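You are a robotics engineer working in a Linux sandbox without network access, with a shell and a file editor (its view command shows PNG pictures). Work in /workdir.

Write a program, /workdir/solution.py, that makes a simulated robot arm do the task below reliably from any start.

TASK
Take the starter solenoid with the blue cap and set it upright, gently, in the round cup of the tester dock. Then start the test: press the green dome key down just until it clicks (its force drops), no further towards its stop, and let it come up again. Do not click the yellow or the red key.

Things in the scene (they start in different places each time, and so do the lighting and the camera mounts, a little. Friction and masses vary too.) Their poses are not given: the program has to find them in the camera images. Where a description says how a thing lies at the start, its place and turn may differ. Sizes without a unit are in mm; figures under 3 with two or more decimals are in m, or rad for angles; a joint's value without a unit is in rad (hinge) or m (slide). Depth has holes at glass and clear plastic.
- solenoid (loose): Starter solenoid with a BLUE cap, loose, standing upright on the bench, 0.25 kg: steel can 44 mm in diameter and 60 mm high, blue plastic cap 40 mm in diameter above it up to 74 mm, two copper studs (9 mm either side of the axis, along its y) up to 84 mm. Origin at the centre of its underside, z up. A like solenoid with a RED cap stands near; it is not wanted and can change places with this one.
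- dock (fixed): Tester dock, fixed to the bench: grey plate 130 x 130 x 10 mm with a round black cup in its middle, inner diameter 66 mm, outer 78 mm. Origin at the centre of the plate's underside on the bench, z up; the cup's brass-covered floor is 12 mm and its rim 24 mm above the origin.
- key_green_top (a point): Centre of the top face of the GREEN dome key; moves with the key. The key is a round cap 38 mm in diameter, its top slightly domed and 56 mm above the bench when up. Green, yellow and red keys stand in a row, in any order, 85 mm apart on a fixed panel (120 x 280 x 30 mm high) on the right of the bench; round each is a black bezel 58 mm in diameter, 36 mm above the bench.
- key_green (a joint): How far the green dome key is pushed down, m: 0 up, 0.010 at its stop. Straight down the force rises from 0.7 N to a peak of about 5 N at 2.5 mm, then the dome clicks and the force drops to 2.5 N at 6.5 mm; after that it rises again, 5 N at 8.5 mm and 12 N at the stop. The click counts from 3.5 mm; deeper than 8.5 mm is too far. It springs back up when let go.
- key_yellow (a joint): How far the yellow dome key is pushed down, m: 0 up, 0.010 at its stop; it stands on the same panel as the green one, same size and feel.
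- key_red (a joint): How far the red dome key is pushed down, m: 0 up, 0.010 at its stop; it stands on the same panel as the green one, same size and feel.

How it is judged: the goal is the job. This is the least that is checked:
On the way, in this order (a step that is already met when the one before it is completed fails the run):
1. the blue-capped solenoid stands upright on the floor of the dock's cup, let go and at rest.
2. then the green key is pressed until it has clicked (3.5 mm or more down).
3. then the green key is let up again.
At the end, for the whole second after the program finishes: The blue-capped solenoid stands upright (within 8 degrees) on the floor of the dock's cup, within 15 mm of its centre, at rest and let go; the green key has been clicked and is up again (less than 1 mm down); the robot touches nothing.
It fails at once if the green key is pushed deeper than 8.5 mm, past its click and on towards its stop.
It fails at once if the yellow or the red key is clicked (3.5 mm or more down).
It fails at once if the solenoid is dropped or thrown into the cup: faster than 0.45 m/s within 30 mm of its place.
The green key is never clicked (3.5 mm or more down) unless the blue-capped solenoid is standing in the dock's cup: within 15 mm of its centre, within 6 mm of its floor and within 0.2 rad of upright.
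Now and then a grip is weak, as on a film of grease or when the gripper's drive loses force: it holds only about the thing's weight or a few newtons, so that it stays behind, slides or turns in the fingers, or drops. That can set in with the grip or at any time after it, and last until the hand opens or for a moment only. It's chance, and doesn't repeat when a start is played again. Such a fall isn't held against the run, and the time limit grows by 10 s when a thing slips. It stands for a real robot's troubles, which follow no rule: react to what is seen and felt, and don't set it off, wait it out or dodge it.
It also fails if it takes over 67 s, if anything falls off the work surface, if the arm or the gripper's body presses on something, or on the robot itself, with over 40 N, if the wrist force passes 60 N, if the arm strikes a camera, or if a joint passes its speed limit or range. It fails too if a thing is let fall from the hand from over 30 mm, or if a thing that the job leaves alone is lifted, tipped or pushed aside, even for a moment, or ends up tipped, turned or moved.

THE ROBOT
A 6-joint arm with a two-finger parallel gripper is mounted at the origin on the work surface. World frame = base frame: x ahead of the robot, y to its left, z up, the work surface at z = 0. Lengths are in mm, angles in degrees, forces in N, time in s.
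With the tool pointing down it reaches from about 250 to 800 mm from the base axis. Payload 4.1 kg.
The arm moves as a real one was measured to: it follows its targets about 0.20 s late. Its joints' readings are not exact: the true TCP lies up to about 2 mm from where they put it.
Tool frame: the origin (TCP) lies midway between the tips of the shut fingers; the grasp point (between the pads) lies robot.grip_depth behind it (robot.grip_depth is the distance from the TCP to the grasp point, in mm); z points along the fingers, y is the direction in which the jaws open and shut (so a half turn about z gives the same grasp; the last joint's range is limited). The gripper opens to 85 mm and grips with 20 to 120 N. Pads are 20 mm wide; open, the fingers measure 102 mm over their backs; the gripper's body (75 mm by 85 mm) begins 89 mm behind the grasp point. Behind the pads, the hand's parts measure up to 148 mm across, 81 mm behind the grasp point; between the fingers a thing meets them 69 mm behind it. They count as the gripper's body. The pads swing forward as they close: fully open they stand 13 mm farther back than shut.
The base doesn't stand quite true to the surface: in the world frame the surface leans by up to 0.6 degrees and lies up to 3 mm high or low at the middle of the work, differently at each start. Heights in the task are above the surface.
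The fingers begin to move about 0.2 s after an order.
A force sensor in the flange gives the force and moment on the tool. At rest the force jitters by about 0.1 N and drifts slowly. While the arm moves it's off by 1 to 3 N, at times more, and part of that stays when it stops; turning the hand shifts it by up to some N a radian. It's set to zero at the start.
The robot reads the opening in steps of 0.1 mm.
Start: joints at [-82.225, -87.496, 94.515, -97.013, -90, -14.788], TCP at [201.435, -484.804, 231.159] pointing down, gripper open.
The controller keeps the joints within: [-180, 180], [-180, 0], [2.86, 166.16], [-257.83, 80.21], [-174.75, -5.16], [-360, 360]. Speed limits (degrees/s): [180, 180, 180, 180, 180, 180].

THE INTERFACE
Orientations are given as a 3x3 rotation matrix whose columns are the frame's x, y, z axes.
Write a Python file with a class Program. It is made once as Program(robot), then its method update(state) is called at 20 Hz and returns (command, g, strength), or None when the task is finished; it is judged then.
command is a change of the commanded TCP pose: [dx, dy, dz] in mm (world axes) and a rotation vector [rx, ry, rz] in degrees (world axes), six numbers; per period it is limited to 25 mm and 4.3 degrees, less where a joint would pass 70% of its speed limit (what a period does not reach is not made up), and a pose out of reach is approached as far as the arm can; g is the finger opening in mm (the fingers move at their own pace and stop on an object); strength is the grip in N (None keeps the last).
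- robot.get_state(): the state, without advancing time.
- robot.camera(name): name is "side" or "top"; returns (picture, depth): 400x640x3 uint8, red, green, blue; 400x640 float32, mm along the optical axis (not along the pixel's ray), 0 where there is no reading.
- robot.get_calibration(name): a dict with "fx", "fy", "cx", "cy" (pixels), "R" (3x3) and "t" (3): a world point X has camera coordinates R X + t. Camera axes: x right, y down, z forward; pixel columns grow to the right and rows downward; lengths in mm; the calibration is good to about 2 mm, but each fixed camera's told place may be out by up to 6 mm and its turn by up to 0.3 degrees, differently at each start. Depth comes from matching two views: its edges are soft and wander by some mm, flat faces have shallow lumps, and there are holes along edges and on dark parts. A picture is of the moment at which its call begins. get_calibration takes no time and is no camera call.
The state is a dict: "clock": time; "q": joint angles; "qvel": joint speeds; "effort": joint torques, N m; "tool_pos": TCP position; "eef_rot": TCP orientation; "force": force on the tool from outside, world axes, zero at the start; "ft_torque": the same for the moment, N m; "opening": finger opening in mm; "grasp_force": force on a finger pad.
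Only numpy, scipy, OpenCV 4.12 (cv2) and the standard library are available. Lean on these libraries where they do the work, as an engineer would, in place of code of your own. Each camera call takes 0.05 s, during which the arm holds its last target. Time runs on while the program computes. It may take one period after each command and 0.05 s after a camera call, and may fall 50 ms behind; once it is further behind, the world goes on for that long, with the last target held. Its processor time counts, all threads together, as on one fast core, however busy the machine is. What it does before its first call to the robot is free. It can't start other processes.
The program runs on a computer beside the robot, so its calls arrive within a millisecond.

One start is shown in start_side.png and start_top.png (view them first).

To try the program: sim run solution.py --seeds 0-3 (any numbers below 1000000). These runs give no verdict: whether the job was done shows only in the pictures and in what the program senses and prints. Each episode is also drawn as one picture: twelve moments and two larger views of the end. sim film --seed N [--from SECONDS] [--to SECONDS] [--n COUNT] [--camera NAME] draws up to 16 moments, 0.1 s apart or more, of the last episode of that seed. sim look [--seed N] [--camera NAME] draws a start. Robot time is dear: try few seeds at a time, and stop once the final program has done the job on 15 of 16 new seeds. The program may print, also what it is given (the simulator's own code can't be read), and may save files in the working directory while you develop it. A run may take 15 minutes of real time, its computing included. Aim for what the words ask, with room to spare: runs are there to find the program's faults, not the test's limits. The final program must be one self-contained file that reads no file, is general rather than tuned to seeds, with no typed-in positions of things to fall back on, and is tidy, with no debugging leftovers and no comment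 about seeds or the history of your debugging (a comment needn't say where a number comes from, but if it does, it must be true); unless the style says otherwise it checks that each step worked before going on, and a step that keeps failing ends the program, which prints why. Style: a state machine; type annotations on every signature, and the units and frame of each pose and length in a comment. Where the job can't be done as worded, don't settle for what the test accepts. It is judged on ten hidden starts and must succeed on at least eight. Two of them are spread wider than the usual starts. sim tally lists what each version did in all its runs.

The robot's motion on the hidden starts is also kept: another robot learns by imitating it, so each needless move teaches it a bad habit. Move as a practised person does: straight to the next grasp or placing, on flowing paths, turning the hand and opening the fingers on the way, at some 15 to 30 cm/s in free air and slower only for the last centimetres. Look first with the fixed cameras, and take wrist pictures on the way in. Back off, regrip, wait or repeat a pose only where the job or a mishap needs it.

```bash
cd /workdir; ls -la; sim --help; nproc
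```

View /workdir/start_side.png

View /workdir/start_top.png

```text
total 756
drwxr-xr-x  3 agent agent   4096 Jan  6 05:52 .
drwxr-xr-x 23 root  root    4096 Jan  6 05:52 ..
drwxr-xr-x  2 agent agent   4096 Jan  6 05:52 pics
-rw-r--r--  1 agent agent 398547 Jan  1  1970 start_side.png
-rw-r--r--  1 agent agent 357269 Jan  1  1970 start_top.png
usage: sim [-h] {run,look,film,tally} ...

positional arguments:
  {run,look,film,tally}

options:
  -h, --help            show this help message and exit
4
```

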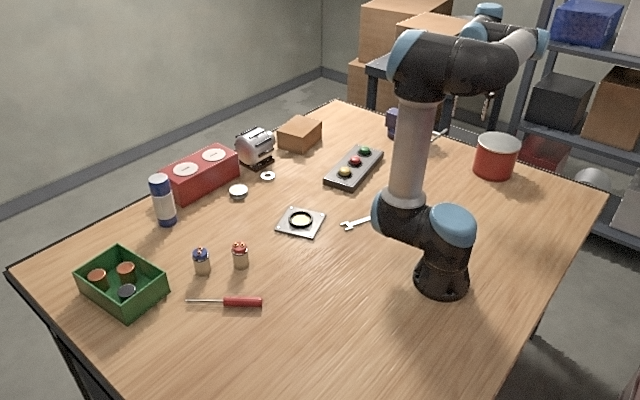

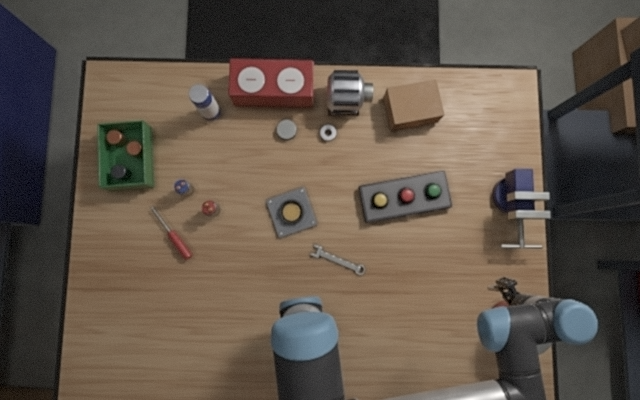

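```bash
cd /workdir; for c in run look film tally; do sim $c --help; done; ls pics
mkdir -p data; cat > grab.py <<'E'
import numpy as np, pickle, time, os
class Program:
    def __init__(s, robot):
        s.r=robot
    def update(s, st):
        d={'st':st,'gd':s.r.grip_depth}
        for n in('top','side'):
            d[n]=[s.r.camera(n) for _ in range(3)]
            d[n+'c']=s.r.get_calibration(n)
        k=len(os.listdir('data'))
        pickle.dump(d,open('data/%d_%d.pkl'%(k,int(time.time()*1e6)%1000000),'wb'))
        print(k,st,s.r.grip_depth,d['topc'],d['sidec'], [a for a in dir(s.r) if a[0]!='_'])
        return None
E
sim run grab.py --seeds 0
```

```text
usage: sim run [-h] [--seeds SEEDS] [--film] program

positional arguments:
  program

options:
  -h, --help     show this help message and exit
  --seeds SEEDS
  --film
usage: sim look [-h] [--seed SEED] [--camera CAMERA]

options:
  -h, --help       show this help message and exit
  --seed SEED
  --camera CAMERA
usage: sim film [-h] [--seed SEED] [--from START] [--to STOP] [--n N]
                [--camera CAMERA]

options:
  -h, --help       show this help message and exit
  --seed SEED
  --from START
  --to STOP
  --n N
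  --camera CAMERA
usage: sim tally [-h] [program]

positional arguments:
  program

options:
  -h, --help  show this help message and exit
seed 0: ran (1.6 s)
  peaks (forces smoothed over 0.04 s; joint_speed as a share of its limit): {'wrist_N': 0.03, 'joint_speed': 0.0}
  printed:
    0 {'clock': 0.0, 'q': array([-82.22608991, -87.49684326,  94.51672217, -97.01321387,
           -90.00021046, -14.78987416]), 'qvel': array([ 0.07694653, -0.03992505, -0.14310398, -0.02920945, -0.12320176,
           -0.00076581]), 'effort': array([-9.69857795e-02, -2.46154072e+01, -2.29891972e+01, -2.52887447e+00,
           -1.11849643e-02,  1.79403477e-03]), 'tool_pos': array([ 201.42584628, -484.79699505,  231.14907027]), 'eef_rot': array([[ 3.83711698e-01, -9.23452940e-01, -1.93743226e-05],
           [-9.23452933e-01, -3.83711698e-01,  1.14760844e-04],
           [-1.13410393e-04, -2.61438031e-05, -9.99999993e-01]]), 'force': array([0., 0., 0.]), 'ft_torque': array([-8.77699815e-05, -1.23495168e-03,  7.47035114e-04]), 'grasp_force': 0.0, 'opening': 85.34700000000001} 18.8 {'fx': 439.98085515876454, 'fy': 439.98085515876454, 'cx': 317.6896065977199, 'cy': 201.19199949325525, 'R': array([[-0.00732859, -0.9999643 , -0.00420483],
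           [-0.99107223,  0.00782309, -0.13309632],
           [ 0.13312447,  0.00319189, -0.99109419]]), 't': array([ -17.01276664,  501.04987727, 1337.74672332])} {'fx': 466.80965018477605, 'fy': 466.80965018477605, 'cx': 312.8309402391196, 'cy': 194.23049895648705, 'R': array([[-0.74046884, -0.67200615,  0.01065962],
           [-0.39749284,  0.42508932, -0.81320263],
           [ 0.54194588, -0.60638833, -0.58188303]]), 't': array([ 353.73620228,  254.30865649, 1250.28447604])} ['Unreachable', 'camera', 'get_calibration', 'get_state', 'grip_depth']
1 run
```

```bash
cd /workdir; sed -i 's/^        print(k.*/        print(k)/' grab.py; sim run grab.py --seeds 1-11 | grep -v peaks; ls data pics
cat > common.py <<'E'
import numpy as np, pickle, glob, cv2
files=sorted(glob.glob('data/*.pkl'),key=lambda f:(int(f.split('/')[1].split('_')[0]),f))
D=[pickle.load(open(f,'rb')) for f in files]
def cloud(dep,c):
    v,u=np.mgrid[:400,:640]
    P=np.stack([(u-c['cx'])/c['fx']*dep,(v-c['cy'])/c['fy']*dep,dep],-1)
    return (P-c['t'])@c['R']
E
cat > v.py <<'E'
from common import *
for n in('top','side'):
    ims=[d[n][0][0][...,::-1] for d in D]
    cv2.imwrite(n+'_all.png',np.vstack([np.hstack(ims[i:i+3]) for i in range(0,12,3)]))
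E
python3 v.py
```

View /workdir/top_all.png

View /workdir/side_all.png

```text
seed 1: ran (1.6 s)
  printed:
    1
seed 2: ran (1.6 s)
  printed:
    2
seed 3: ran (1.6 s)
  printed:
    3
seed 4: ran (1.6 s)
  printed:
    4
seed 5: ran (1.6 s)
  printed:
    5
seed 6: ran (1.6 s)
  printed:
    7
seed 7: ran (1.6 s)
  printed:
    6
seed 8: ran (1.6 s)
  printed:
    8
seed 9: ran (1.6 s)
  printed:
    9
seed 10: ran (1.6 s)
  printed:
    11
seed 11: ran (1.6 s)
  printed:
    10
11 run
data:
0_545206.pkl
10_982210.pkl
11_875061.pkl
1_672636.pkl
2_300203.pkl
3_316647.pkl
4_914454.pkl
5_132725.pkl
6_583034.pkl
7_726805.pkl
8_600309.pkl
9_964794.pkl

pics:
```

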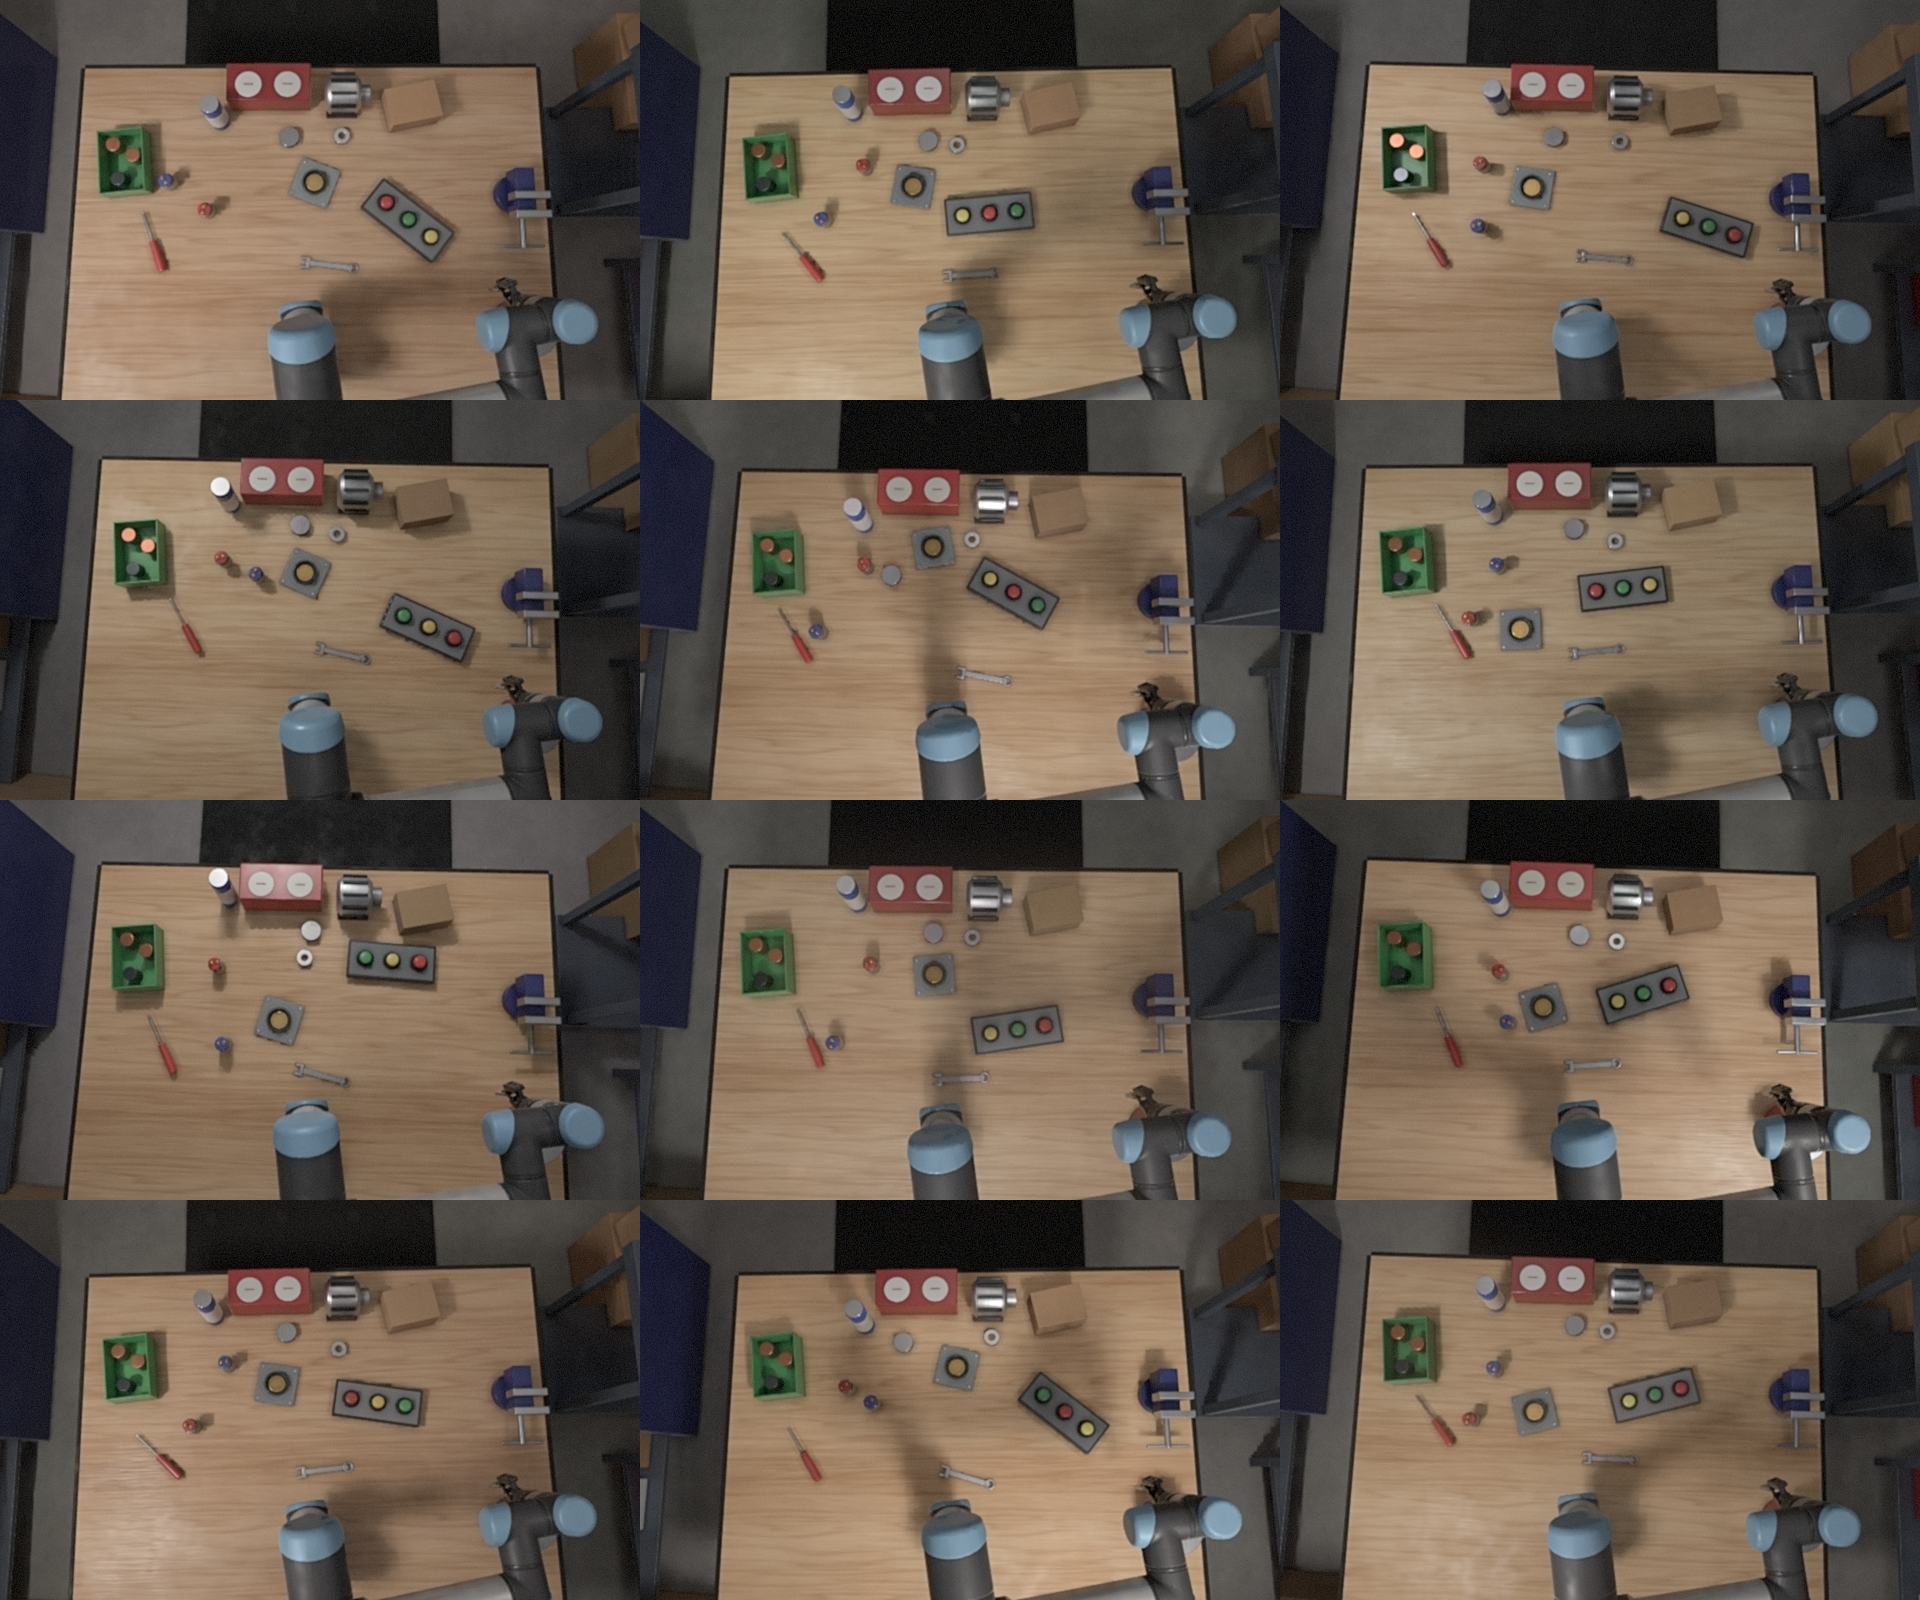

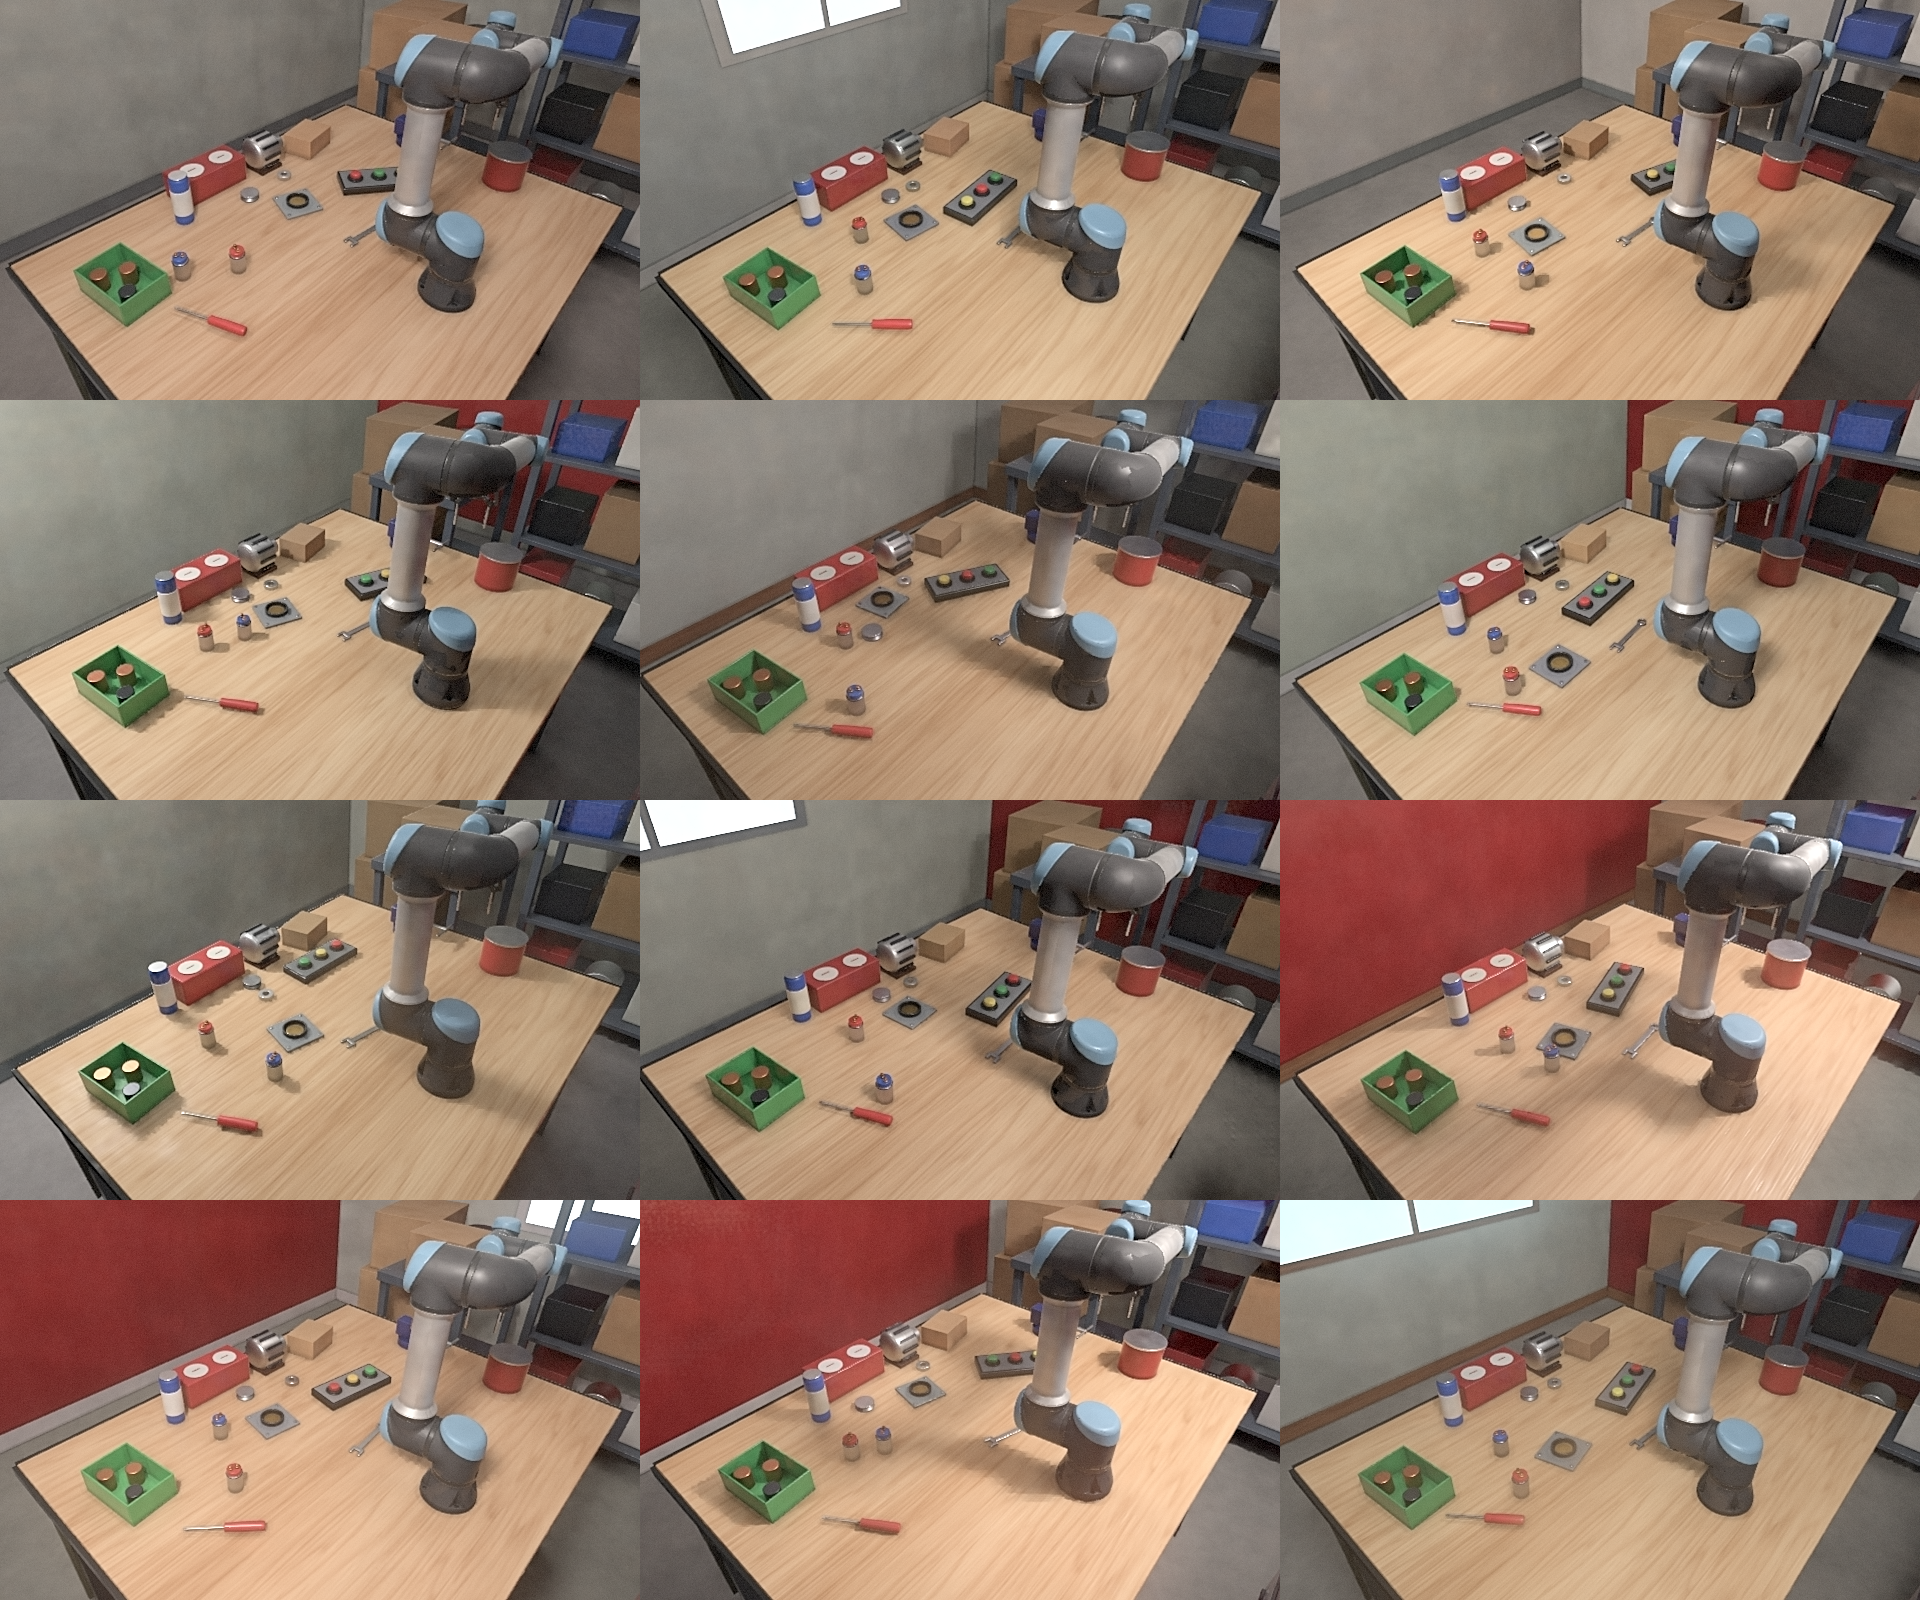

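```bash
cd /workdir; cat > v2.py <<'E'
from common import *
rows=[]
for i in (0,3,11):
  d=D[i]
  for n,(x0,y0) in (('top',(140,130)),('side',(130,150))):
    im,dep=d[n][0]; W=cloud(dep,d[n+'c'])
    h=np.clip((W[...,2]+15)/115*255,0,255).astype(np.uint8); hc=cv2.applyColorMap(h,cv2.COLORMAP_TURBO); hc[dep==0]=0
    rows.append(np.hstack([cv2.resize(a[y0:y0+140,x0:x0+320],None,fx=3,fy=3,interpolation=cv2.INTER_NEAREST) for a in (im[...,::-1],hc)]))
cv2.imwrite('z.png',np.vstack(rows[:4]))
for d in D:
  s=''
  for n in('top','side'):
    dep=d[n][0][1];W=cloud(dep,d[n+'c'])
    m=(dep>0)&(abs(W[...,2])<20)&(W[...,0]>150)&(W[...,0]<750)&(abs(W[...,1])<550)
    P=W[m]
    for t in(20,8,5,5):
      A=np.c_[P[:,0]-500,P[:,1],np.ones(len(P))];k=np.ones(len(P),bool) if t==20 else abs(A@c-P[:,2])<t
      c=np.linalg.lstsq(A[k],P[k,2],rcond=None)[0]
    s+=' %s %6.2f %6.2f z%6.2f sd%5.2f'%(n,*np.degrees(c[:2]),c[2],(A@c-P[:,2])[k].std())
    s+=' tsd %.2f %.2f'%(np.median(abs(d[n][0][1]-d[n][1][1])[m]),np.std((d[n][0][0].astype(float)-d[n][1][0])[m]))
    s+=str(np.round(-d[n+'c']['R'].T@d[n+'c']['t']))
  print(s)
E
python3 v2.py
```

View /workdir/z.png

```text
 top  -0.01   0.44 z  3.31 sd 2.51 tsd 2.99 2.41[ 318.  -25. 1392.] side  -0.27   0.46 z -9.80 sd 2.39 tsd 3.24 2.64[-315.  888.  931.]
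 top  -0.60   0.27 z -3.89 sd 2.54 tsd 3.14 2.37[ 312.   -6. 1412.] side  -0.61  -0.06 z -8.12 sd 2.36 tsd 3.24 2.54[-307.  908.  943.]
 top   0.29   0.43 z -1.43 sd 2.53 tsd 3.10 2.46[ 310.    0. 1415.] side   0.44   0.55 z  0.28 sd 2.42 tsd 3.43 2.25[-321.  905.  963.]
 top   0.51  -0.05 z -0.02 sd 2.53 tsd 3.11 2.50[ 311.  -11. 1413.] side   0.62  -0.12 z  4.44 sd 2.34 tsd 3.36 2.28[-344.  914.  916.]
 top  -0.35  -0.07 z -4.56 sd 2.54 tsd 3.15 2.45[ 310.  -17. 1418.] side  -0.35   0.11 z -2.06 sd 2.36 tsd 3.20 2.90[-294.  882.  958.]
 top  -0.03   0.52 z -1.48 sd 2.52 tsd 3.10 2.47[ 311.   -7. 1401.] side   0.07   0.57 z -1.36 sd 2.40 tsd 3.35 2.43[-332.  896.  950.]
 top   0.46   0.43 z -0.45 sd 2.52 tsd 3.08 2.49[ 291.  -28. 1395.] side   0.26   0.47 z -1.06 sd 2.41 tsd 3.37 2.37[-338.  881.  948.]
 top  -0.35  -0.14 z  6.34 sd 2.52 tsd 3.04 2.43[ 348.  -23. 1408.] side  -0.24  -0.00 z  4.94 sd 2.31 tsd 3.28 2.67[-308.  892.  946.]
 top  -0.23  -0.02 z  0.04 sd 2.52 tsd 3.06 2.51[ 337.    3. 1407.] side  -0.27  -0.19 z  0.83 sd 2.39 tsd 3.33 2.51[-297.  895.  963.]
 top  -0.39  -0.22 z -1.47 sd 2.54 tsd 3.14 2.46[ 321.   -3. 1416.] side  -0.52  -0.00 z-12.40 sd 2.39 tsd 3.32 2.25[-295.  913.  947.]
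 top   0.02  -0.25 z -4.35 sd 2.55 tsd 3.20 2.40[ 302.  -10. 1418.] side   0.22  -0.05 z  1.40 sd 2.39 tsd 3.28 2.39[-312.  894.  957.]
 top  -0.42   0.45 z  5.65 sd 2.53 tsd 3.13 2.46[ 347.  -22. 1424.] side  -0.57   0.43 z  0.18 sd 2.39 tsd 3.31 2.54[-291.  908.  972.]
```

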